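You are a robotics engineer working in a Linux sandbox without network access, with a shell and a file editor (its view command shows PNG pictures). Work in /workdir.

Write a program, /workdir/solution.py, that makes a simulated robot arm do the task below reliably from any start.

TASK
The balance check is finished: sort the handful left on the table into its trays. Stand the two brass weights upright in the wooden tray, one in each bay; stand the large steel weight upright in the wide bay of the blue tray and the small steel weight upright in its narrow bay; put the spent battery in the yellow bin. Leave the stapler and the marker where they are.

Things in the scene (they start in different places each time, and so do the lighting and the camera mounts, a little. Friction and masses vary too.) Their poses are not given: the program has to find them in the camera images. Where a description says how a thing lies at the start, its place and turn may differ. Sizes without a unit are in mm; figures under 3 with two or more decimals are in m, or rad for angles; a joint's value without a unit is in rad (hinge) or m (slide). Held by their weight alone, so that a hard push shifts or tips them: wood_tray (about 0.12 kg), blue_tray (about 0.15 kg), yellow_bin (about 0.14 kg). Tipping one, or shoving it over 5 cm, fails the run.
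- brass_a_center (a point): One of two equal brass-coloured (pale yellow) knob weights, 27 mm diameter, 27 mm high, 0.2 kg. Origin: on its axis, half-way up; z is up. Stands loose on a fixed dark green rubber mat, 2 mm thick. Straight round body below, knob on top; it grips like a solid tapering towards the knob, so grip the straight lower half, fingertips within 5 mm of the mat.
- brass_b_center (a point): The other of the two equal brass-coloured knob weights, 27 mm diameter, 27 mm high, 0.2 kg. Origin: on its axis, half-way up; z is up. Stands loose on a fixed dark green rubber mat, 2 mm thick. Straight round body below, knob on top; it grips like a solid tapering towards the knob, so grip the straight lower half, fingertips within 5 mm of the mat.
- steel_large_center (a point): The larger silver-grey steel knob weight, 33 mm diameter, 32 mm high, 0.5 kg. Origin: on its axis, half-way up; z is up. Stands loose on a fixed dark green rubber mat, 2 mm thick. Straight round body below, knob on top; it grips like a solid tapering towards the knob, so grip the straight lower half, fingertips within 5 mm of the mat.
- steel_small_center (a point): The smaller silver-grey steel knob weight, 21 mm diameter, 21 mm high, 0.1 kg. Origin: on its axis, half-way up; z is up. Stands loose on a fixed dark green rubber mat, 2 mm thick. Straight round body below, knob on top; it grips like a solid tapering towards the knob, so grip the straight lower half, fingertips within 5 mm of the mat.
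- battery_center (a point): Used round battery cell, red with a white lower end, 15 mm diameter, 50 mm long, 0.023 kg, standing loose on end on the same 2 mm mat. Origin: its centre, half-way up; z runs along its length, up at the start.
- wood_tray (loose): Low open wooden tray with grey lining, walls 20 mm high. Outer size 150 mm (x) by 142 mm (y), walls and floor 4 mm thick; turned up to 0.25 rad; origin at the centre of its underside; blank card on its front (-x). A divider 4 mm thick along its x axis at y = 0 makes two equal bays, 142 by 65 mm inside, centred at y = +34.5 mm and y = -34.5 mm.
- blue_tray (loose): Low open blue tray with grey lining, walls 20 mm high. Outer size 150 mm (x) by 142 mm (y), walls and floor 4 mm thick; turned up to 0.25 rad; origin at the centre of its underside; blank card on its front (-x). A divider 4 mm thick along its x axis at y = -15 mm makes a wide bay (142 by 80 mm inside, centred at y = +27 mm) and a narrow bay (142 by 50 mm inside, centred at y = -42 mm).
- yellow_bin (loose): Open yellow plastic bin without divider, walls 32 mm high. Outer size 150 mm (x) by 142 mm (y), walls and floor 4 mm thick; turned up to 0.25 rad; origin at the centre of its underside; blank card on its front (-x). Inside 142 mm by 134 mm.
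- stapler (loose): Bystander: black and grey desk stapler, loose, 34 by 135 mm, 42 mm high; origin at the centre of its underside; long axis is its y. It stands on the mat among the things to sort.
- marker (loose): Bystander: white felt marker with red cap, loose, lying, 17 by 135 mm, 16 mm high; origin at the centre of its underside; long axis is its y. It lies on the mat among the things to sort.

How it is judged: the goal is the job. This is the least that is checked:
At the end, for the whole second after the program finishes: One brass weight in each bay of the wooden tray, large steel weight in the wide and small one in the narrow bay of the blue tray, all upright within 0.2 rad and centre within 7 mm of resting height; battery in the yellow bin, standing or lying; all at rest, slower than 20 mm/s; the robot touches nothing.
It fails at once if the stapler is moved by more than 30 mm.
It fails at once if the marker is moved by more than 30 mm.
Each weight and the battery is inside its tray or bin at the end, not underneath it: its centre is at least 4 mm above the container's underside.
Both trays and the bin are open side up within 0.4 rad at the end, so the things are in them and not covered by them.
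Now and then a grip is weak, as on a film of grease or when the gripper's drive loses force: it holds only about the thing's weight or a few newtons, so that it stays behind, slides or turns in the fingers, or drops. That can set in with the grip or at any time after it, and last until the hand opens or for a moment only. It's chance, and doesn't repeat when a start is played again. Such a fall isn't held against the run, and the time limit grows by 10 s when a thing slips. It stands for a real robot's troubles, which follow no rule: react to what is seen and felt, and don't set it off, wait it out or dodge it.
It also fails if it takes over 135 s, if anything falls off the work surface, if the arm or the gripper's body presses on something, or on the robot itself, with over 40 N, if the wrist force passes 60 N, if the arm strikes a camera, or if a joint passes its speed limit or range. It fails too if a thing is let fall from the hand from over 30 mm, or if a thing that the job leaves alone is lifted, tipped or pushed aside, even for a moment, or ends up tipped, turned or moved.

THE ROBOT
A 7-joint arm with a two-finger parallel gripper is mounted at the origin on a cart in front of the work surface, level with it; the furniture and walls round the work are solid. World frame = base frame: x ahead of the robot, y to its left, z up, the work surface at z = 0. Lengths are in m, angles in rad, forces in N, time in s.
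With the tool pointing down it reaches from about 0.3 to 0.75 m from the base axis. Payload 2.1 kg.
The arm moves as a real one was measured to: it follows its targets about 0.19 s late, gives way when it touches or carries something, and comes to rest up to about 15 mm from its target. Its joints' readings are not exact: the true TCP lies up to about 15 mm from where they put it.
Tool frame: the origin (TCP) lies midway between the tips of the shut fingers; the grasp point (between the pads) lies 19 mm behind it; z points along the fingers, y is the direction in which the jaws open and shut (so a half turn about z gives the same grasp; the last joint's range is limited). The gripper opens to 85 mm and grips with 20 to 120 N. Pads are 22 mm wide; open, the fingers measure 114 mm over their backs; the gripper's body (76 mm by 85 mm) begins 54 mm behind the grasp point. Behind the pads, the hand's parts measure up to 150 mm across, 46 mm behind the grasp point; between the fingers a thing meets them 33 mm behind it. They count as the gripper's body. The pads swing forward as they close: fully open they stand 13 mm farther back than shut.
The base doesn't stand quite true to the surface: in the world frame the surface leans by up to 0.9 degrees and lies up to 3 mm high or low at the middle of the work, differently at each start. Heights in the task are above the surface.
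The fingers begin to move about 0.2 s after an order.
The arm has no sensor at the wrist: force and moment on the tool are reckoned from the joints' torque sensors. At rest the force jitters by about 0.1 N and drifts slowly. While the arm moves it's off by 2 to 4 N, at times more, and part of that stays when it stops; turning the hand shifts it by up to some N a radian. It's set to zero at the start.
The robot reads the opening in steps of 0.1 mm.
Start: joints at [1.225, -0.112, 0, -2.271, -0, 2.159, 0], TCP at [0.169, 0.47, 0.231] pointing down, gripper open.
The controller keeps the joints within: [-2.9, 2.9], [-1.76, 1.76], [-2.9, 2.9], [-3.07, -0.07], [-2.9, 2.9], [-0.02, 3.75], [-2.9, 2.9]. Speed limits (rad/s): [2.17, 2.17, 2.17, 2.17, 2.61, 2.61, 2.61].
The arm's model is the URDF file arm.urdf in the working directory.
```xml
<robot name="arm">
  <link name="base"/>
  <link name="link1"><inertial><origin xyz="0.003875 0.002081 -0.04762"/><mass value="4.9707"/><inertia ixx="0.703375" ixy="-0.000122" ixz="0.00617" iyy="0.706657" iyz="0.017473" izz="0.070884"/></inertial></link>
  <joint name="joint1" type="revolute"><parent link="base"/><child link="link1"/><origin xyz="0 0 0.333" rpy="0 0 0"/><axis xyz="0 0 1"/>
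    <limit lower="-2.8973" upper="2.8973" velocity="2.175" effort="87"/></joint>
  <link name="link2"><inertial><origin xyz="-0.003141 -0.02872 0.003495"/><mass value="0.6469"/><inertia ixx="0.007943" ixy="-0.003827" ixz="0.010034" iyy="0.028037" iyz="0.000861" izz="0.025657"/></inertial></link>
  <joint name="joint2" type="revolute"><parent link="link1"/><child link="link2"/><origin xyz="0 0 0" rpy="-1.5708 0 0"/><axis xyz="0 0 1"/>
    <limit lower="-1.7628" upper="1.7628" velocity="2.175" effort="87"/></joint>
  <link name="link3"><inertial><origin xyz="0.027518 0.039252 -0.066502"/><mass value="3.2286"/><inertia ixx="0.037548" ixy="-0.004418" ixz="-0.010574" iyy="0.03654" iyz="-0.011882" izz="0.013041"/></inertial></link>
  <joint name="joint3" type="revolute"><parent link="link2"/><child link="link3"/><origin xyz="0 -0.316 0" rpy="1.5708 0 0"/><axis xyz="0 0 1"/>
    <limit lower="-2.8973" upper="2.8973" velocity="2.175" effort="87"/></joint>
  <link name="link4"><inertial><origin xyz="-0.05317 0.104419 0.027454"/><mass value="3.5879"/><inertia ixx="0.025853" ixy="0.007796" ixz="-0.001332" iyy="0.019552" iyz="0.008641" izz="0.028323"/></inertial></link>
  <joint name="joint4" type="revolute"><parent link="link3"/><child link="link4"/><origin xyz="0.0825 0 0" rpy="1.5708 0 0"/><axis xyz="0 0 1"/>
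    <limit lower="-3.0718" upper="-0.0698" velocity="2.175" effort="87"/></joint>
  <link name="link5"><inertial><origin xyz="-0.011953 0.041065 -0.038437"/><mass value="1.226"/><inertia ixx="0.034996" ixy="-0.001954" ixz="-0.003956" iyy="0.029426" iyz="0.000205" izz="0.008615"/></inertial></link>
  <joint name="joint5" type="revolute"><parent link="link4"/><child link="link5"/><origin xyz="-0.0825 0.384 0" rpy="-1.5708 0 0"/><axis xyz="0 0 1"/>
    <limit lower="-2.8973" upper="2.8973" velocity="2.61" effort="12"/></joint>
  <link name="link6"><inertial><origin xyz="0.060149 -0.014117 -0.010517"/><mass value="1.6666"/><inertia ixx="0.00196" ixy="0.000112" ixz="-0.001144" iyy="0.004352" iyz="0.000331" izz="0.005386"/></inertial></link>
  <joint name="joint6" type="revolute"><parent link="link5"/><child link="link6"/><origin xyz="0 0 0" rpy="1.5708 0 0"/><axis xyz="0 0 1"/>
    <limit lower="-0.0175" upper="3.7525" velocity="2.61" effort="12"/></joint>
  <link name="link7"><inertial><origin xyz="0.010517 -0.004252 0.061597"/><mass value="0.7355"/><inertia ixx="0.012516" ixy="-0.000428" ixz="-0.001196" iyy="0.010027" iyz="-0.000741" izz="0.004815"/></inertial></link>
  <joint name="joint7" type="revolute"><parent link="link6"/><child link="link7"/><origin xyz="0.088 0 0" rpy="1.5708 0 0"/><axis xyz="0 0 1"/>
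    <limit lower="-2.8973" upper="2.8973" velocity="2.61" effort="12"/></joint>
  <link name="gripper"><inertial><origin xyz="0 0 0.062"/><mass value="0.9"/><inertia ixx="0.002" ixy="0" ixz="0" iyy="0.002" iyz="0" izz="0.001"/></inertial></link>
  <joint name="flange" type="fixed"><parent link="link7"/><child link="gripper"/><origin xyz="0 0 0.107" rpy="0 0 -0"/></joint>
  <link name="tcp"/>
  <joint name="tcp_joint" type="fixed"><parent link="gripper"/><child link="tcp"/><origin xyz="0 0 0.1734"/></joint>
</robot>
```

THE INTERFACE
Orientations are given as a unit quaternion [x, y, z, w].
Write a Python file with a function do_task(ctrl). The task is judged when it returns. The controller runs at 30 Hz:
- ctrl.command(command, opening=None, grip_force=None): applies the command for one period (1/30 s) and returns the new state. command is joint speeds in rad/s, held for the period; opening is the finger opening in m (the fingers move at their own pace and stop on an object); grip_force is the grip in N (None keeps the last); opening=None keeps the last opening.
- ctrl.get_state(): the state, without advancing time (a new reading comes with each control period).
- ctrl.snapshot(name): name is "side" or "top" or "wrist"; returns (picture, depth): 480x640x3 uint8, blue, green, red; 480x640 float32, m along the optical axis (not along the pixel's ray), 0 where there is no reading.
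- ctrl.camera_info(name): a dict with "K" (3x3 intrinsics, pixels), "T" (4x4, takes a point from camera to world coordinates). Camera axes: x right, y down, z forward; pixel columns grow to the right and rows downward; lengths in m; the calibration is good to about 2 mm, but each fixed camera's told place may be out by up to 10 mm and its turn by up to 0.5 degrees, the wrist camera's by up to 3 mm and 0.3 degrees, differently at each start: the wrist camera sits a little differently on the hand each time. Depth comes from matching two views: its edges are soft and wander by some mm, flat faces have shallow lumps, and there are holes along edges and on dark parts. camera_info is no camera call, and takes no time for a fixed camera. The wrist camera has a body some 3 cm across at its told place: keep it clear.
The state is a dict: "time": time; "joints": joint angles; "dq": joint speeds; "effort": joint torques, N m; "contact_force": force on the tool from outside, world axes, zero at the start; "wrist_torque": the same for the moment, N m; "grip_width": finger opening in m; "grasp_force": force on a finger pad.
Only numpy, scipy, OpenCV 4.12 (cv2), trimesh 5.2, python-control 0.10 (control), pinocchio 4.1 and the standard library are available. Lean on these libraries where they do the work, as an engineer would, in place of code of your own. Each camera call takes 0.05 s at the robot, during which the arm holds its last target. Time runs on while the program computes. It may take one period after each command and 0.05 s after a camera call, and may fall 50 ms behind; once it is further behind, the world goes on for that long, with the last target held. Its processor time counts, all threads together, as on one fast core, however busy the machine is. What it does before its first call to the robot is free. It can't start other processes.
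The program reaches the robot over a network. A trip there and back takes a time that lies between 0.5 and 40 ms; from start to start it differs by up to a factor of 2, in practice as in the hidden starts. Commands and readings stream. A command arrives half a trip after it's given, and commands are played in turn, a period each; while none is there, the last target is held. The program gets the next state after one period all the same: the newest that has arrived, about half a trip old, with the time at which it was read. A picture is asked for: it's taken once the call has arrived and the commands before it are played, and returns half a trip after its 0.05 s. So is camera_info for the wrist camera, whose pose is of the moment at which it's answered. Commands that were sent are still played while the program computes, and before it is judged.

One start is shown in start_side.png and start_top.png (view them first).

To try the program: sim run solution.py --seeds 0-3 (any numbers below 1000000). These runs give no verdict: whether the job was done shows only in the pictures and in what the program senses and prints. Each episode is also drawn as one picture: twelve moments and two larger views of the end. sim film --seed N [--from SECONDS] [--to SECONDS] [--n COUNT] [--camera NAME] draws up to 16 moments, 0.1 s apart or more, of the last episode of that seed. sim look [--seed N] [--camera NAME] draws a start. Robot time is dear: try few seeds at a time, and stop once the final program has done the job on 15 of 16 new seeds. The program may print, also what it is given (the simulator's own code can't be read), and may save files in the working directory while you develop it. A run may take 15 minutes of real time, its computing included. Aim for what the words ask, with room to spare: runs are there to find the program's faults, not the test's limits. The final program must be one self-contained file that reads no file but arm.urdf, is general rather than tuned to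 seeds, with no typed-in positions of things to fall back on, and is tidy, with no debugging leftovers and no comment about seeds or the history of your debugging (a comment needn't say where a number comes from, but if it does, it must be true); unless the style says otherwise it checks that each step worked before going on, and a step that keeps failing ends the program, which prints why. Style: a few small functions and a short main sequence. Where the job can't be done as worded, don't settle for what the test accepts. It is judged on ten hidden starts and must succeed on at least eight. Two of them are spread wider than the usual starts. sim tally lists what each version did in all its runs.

View /workdir/start_side.png

View /workdir/start_top.png

```bash
cd /workdir; ls -la; sim --help; sim run --help; sim look --help; sim film --help; nproc; python -V
```

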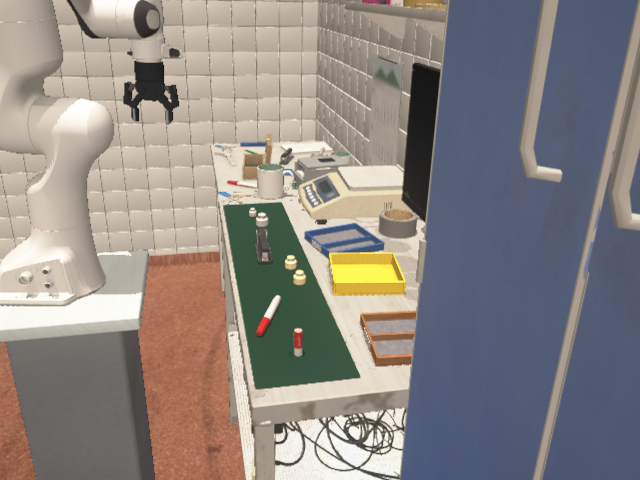

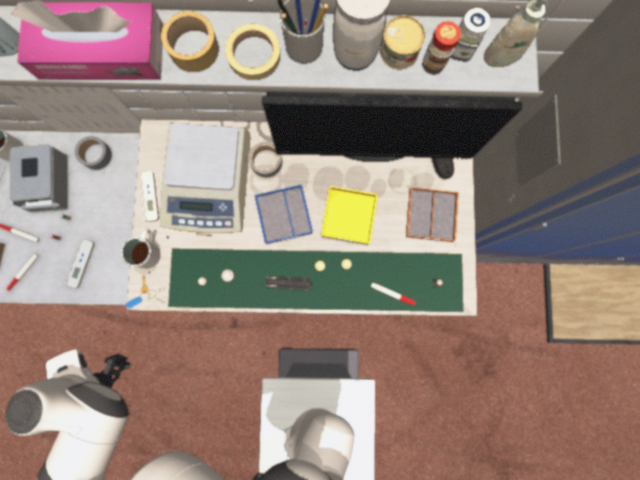

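```text
total 836
drwxr-xr-x  3 agent agent   4096 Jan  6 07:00 .
drwxr-xr-x 23 root  root    4096 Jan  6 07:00 ..
-rw-r--r--  1 agent agent   3563 Jan  1  1970 arm.urdf
drwxr-xr-x  2 agent agent   4096 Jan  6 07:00 pics
-rw-r--r--  1 agent agent 387295 Jan  1  1970 start_side.png
-rw-r--r--  1 agent agent 450385 Jan  1  1970 start_top.png
usage: sim [-h] {run,look,film,tally} ...

positional arguments:
  {run,look,film,tally}

options:
  -h, --help            show this help message and exit
usage: sim run [-h] [--seeds SEEDS] [--film] program

positional arguments:
  program

options:
  -h, --help     show this help message and exit
  --seeds SEEDS
  --film
usage: sim look [-h] [--seed SEED] [--camera CAMERA]

options:
  -h, --help       show this help message and exit
  --seed SEED
  --camera CAMERA
usage: sim film [-h] [--seed SEED] [--from START] [--to STOP] [--n N]
                [--camera CAMERA]

options:
  -h, --help       show this help message and exit
  --seed SEED
  --from START
  --to STOP
  --n N
  --camera CAMERA
4
Python 3.13.15
```

```bash
cd /workdir; for s in 0 1 2 3 4 5; do sim look --seed $s --camera top; done; sim look --seed 0 --camera wrist;  sim look --seed 0; ls pics; sim tally; python -c "import matplotlib"
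```

```text
picture: /workdir/pics/look_1.png
picture: /workdir/pics/look_2.png
picture: /workdir/pics/look_3.png
picture: /workdir/pics/look_4.png
picture: /workdir/pics/look_5.png
picture: /workdir/pics/look_6.png
picture: /workdir/pics/look_7.png
picture: /workdir/pics/look_8.png
look_1.png
look_2.png
look_3.png
look_4.png
look_5.png
look_6.png
look_7.png
look_8.png
no runs yet
```

```bash
cd /workdir; python -c "
import cv2,numpy as np
I=[cv2.imread(f'pics/look_{i}.png') for i in range(1,9)]
print([i.shape for i in I])
I=[cv2.resize(i,(640,480)) for i in I]
cv2.imwrite('m.png',np.vstack([np.hstack(I[0:3]),np.hstack(I[3:6]),np.hstack(I[6:8]+[I[0]*0])]))"
```

View /workdir/m.png

```text
[(480, 640, 3), (480, 640, 3), (480, 640, 3), (480, 640, 3), (480, 640, 3), (480, 640, 3), (480, 640, 3), (480, 640, 3)]
```

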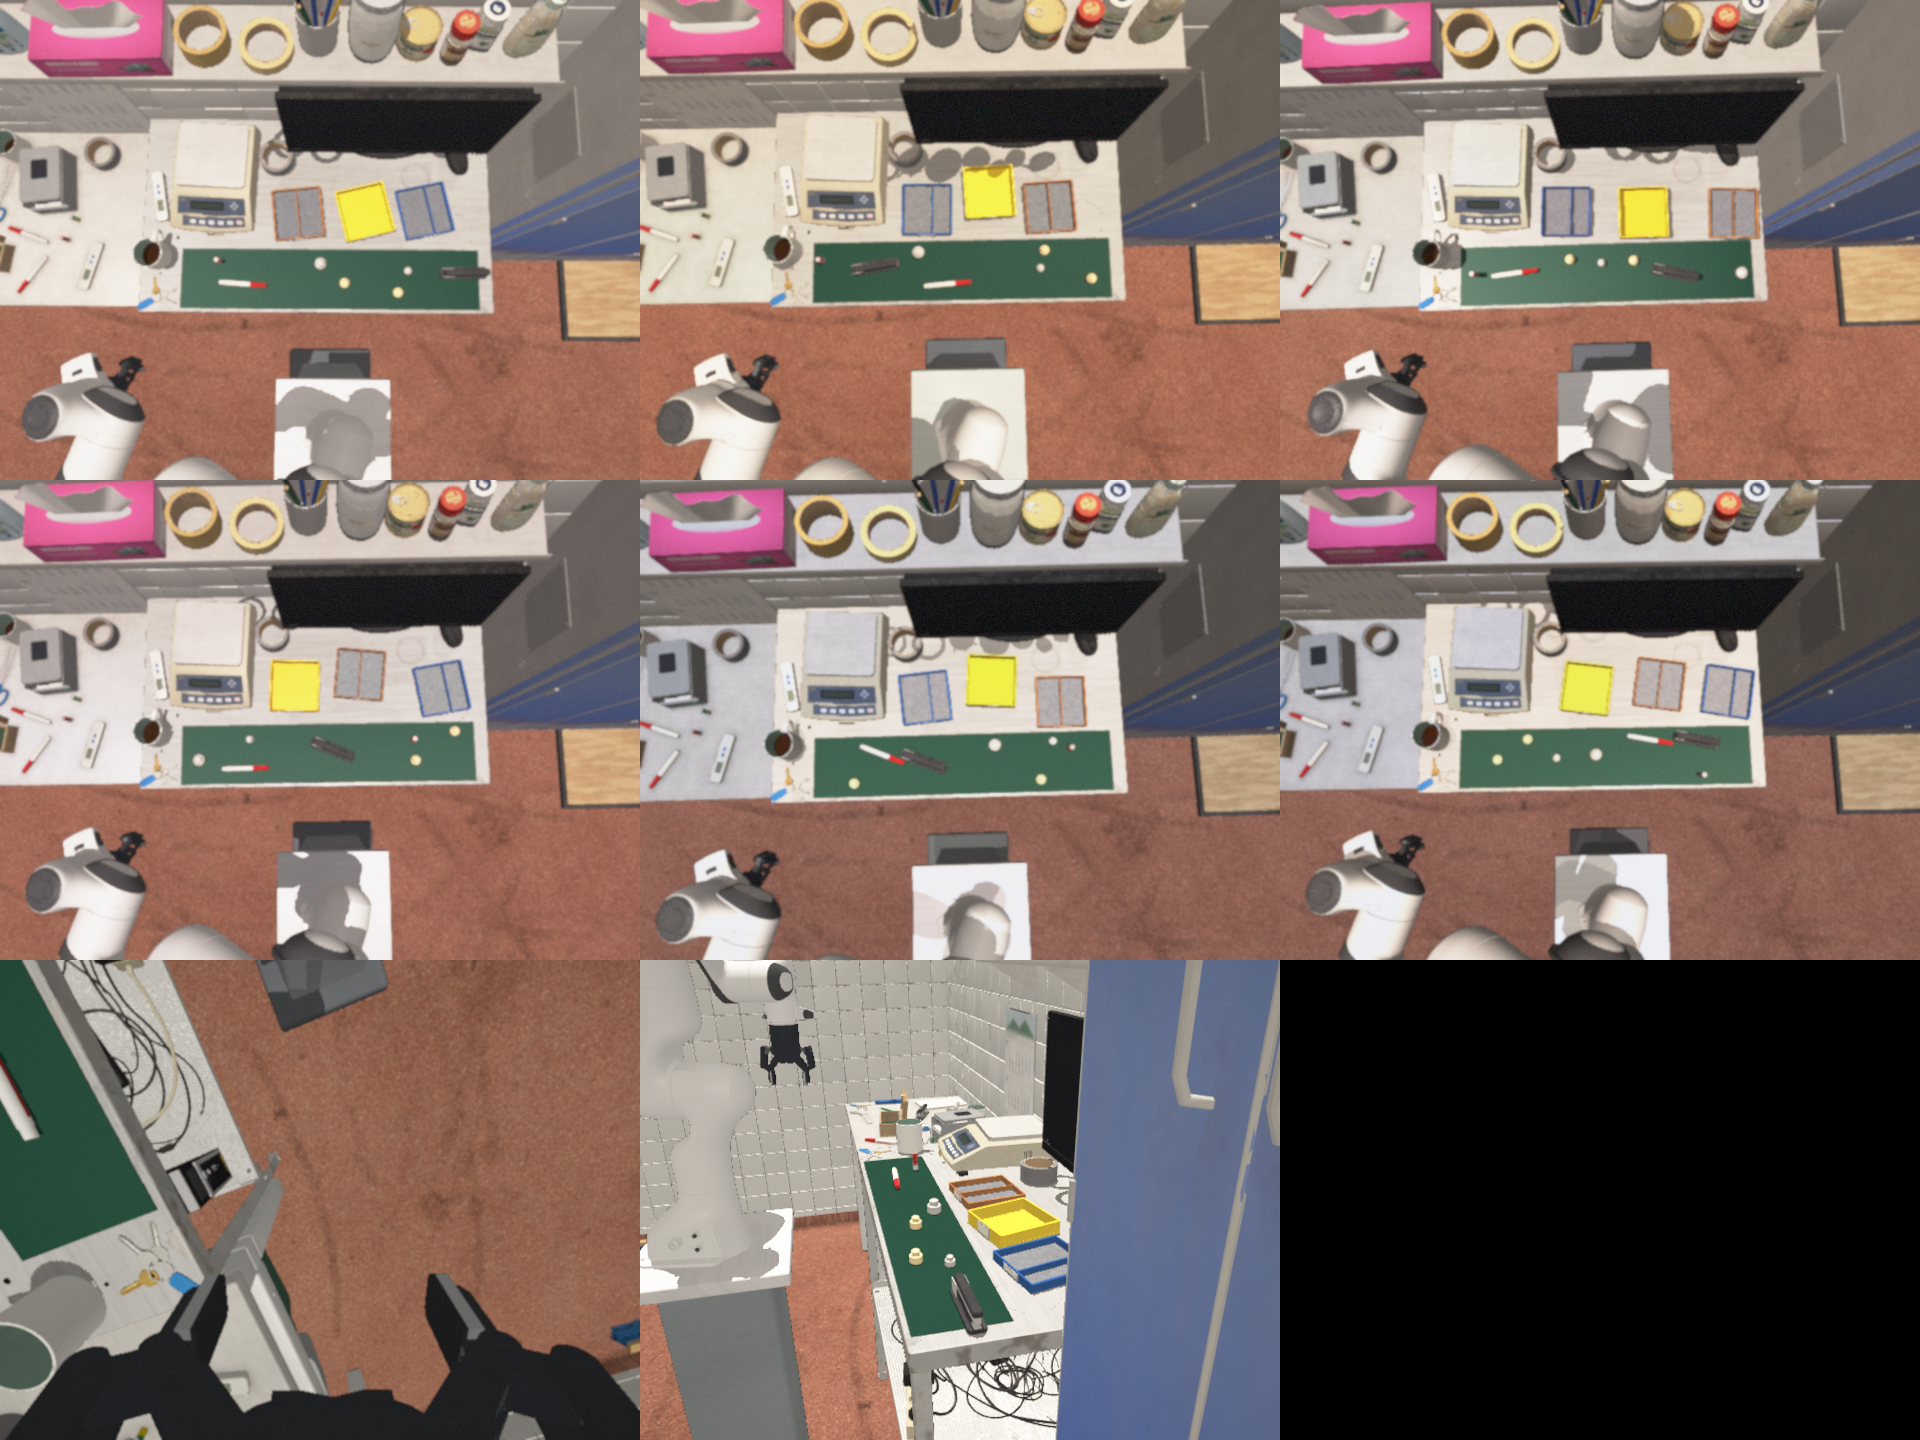

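```bash
cd /workdir; mkdir -p d; cat > p0.py <<'E'
import pickle,time,numpy as np
def do_task(ctrl):
    o={}
    for n in ['top','side','wrist']:
        o[n]=(ctrl.snapshot(n),ctrl.camera_info(n)); print(n,o[n][1],ctrl.get_state()['time'])
    o['s']=ctrl.get_state(); print(o['s'])
    pickle.dump(o,open('d/p0_%d.pkl'%(time.time()*1000),'wb'))
E
sim run p0.py --seeds 0-1; ls d pics
```

```text
seed 0: ran (1.47 s)
  peaks (forces smoothed over 0.04 s; joint_speed as a share of its limit): {'wrist_N': 0.03, 'joint_speed': 0.0}
  printed:
    top {'K': array([[466.40646091,   0.        , 326.00984193],
           [  0.        , 466.40646091, 241.84234193],
           [  0.        ,   0.        ,   1.        ]]), 'T': array([[-2.12889229e-04, -9.89982573e-01,  1.41189444e-01,
             3.51535765e-01],
           [-9.99978415e-01,  1.13793664e-03,  6.47111273e-03,
             1.23106375e-02],
           [-6.56695348e-03, -1.41185019e-01, -9.89961446e-01,
             1.35560396e+00],
           [ 0.00000000e+00,  0.00000000e+00,  0.00000000e+00,
             1.00000000e+00]])} 0.0583
    side {'K': array([[577.99314873,   0.        , 315.72139347],
           [  0.        , 577.99314873, 236.129202  ],
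           [  0.        ,   0.        ,   1.        ]]), 'T': array([[ 0.97273218, -0.11302323,  0.20252864,  0.25131389],
           [-0.23035636, -0.3692175 ,  0.90034126, -1.18267508],
           [-0.02698236, -0.92244468, -0.38518536,  0.55760212],
           [ 0.        ,  0.        ,  0.        ,  1.        ]])} 0.1083
    wrist {'K': array([[346.9614492 ,   0.        , 319.42166308],
           [  0.        , 346.9614492 , 240.64015004],
           [  0.        ,   0.        ,   1.        ]]), 'T': array([[-9.40704788e-01,  3.20727399e-01,  1.10491798e-01,
             1.41971890e-01],
           [ 3.39226289e-01,  8.89247022e-01,  3.06863585e-01,
             3.91888295e-01],
           [ 1.65056799e-04,  3.26149766e-01, -9.45318096e-01,
             3.74192698e-01],
           [ 0.00000000e+00,  0.00000000e+00,  0.00000000e+00,
             1.00000000e+00]])} 0.175
    {'time': 0.175, 'joints': array([ 1.22499999e+00, -1.12308166e-01, -2.45429228e-04, -2.26991151e+00,
            7.98635739e-06,  2.15932854e+00, -5.06550075e-05]), 'dq': array([-7.62717060e-04,  5.16444720e-04,  2.02515737e-04, -8.93475181e-05,
           -1.94128572e-03, -1.79649809e-04, -1.52338011e-03]), 'effort': array([ -0.04675564, -26.13023574,  -0.14715595,  22.11617943,
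             0.57920774,   2.33801843,  -0.08664103]), 'contact_force': array([0.02211118, 0.01349422, 0.0505769 ]), 'wrist_torque': array([-0.00715271,  0.01115319, -0.00134209]), 'grasp_force': 0.0, 'grip_width': 0.08536}
seed 1: ran (1.47 s)
  peaks (forces smoothed over 0.04 s; joint_speed as a share of its limit): {'wrist_N': 0.03, 'joint_speed': 0.0}
  printed:
    top {'K': array([[466.40646091,   0.        , 326.00984193],
           [  0.        , 466.40646091, 241.84234193],
           [  0.        ,   0.        ,   1.        ]]), 'T': array([[-0.01901374, -0.99428335,  0.1050671 ,  0.36273073],
           [-0.99981517,  0.01860928, -0.00482862,  0.01555284],
           [ 0.00284579, -0.10513949, -0.99445341,  1.34710291],
           [ 0.        ,  0.        ,  0.        ,  1.        ]])} 0.05
    side {'K': array([[577.99314873,   0.        , 315.72139347],
           [  0.        , 577.99314873, 236.129202  ],
           [  0.        ,   0.        ,   1.        ]]), 'T': array([[ 0.97583913, -0.113869  ,  0.18647212,  0.27620314],
           [-0.21721558, -0.41354861,  0.88419169, -1.17291702],
           [-0.02356674, -0.90333349, -0.42829103,  0.592408  ],
           [ 0.        ,  0.        ,  0.        ,  1.        ]])} 0.1083
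    wrist {'K': array([[346.9614492 ,   0.        , 319.42166308],
           [  0.        , 346.9614492 , 240.64015004],
           [  0.        ,   0.        ,   1.        ]]), 'T': array([[-9.40723371e-01,  3.20677575e-01,  1.10478199e-01,
             1.41951577e-01],
           [ 3.39174755e-01,  8.89267352e-01,  3.06861632e-01,
             3.91897118e-01],
           [ 1.58988897e-04,  3.26143325e-01, -9.45320319e-01,
             3.74186256e-01],
           [ 0.00000000e+00,  0.00000000e+00,  0.00000000e+00,
             1.00000000e+00]])} 0.1667
    {'time': 0.1667, 'joints': array([ 1.22501292e+00, -1.12248339e-01, -2.74088943e-04, -2.26992728e+00,
            1.15653202e-06,  2.15929088e+00, -3.18521362e-05]), 'dq': array([-0.00151551, -0.00071509, -0.00011967,  0.00215889,  0.00047362,
           -0.00033674,  0.00103344]), 'effort': array([ -0.31122083, -25.80135487,  -0.4219038 ,  22.21364645,
             0.5729999 ,   2.35396997,  -0.06526443]), 'contact_force': array([-0.0537016 ,  0.09964958, -0.05103851]), 'wrist_torque': array([-0.00048543,  0.00475696,  0.00607228]), 'grasp_force': 0.0, 'grip_width': 0.08536}
2 run
d:
p0_1799218870194.pkl
p0_1799218870204.pkl

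pics:
look_1.png
look_2.png
look_3.png
look_4.png
look_5.png
look_6.png
look_7.png
look_8.png
```

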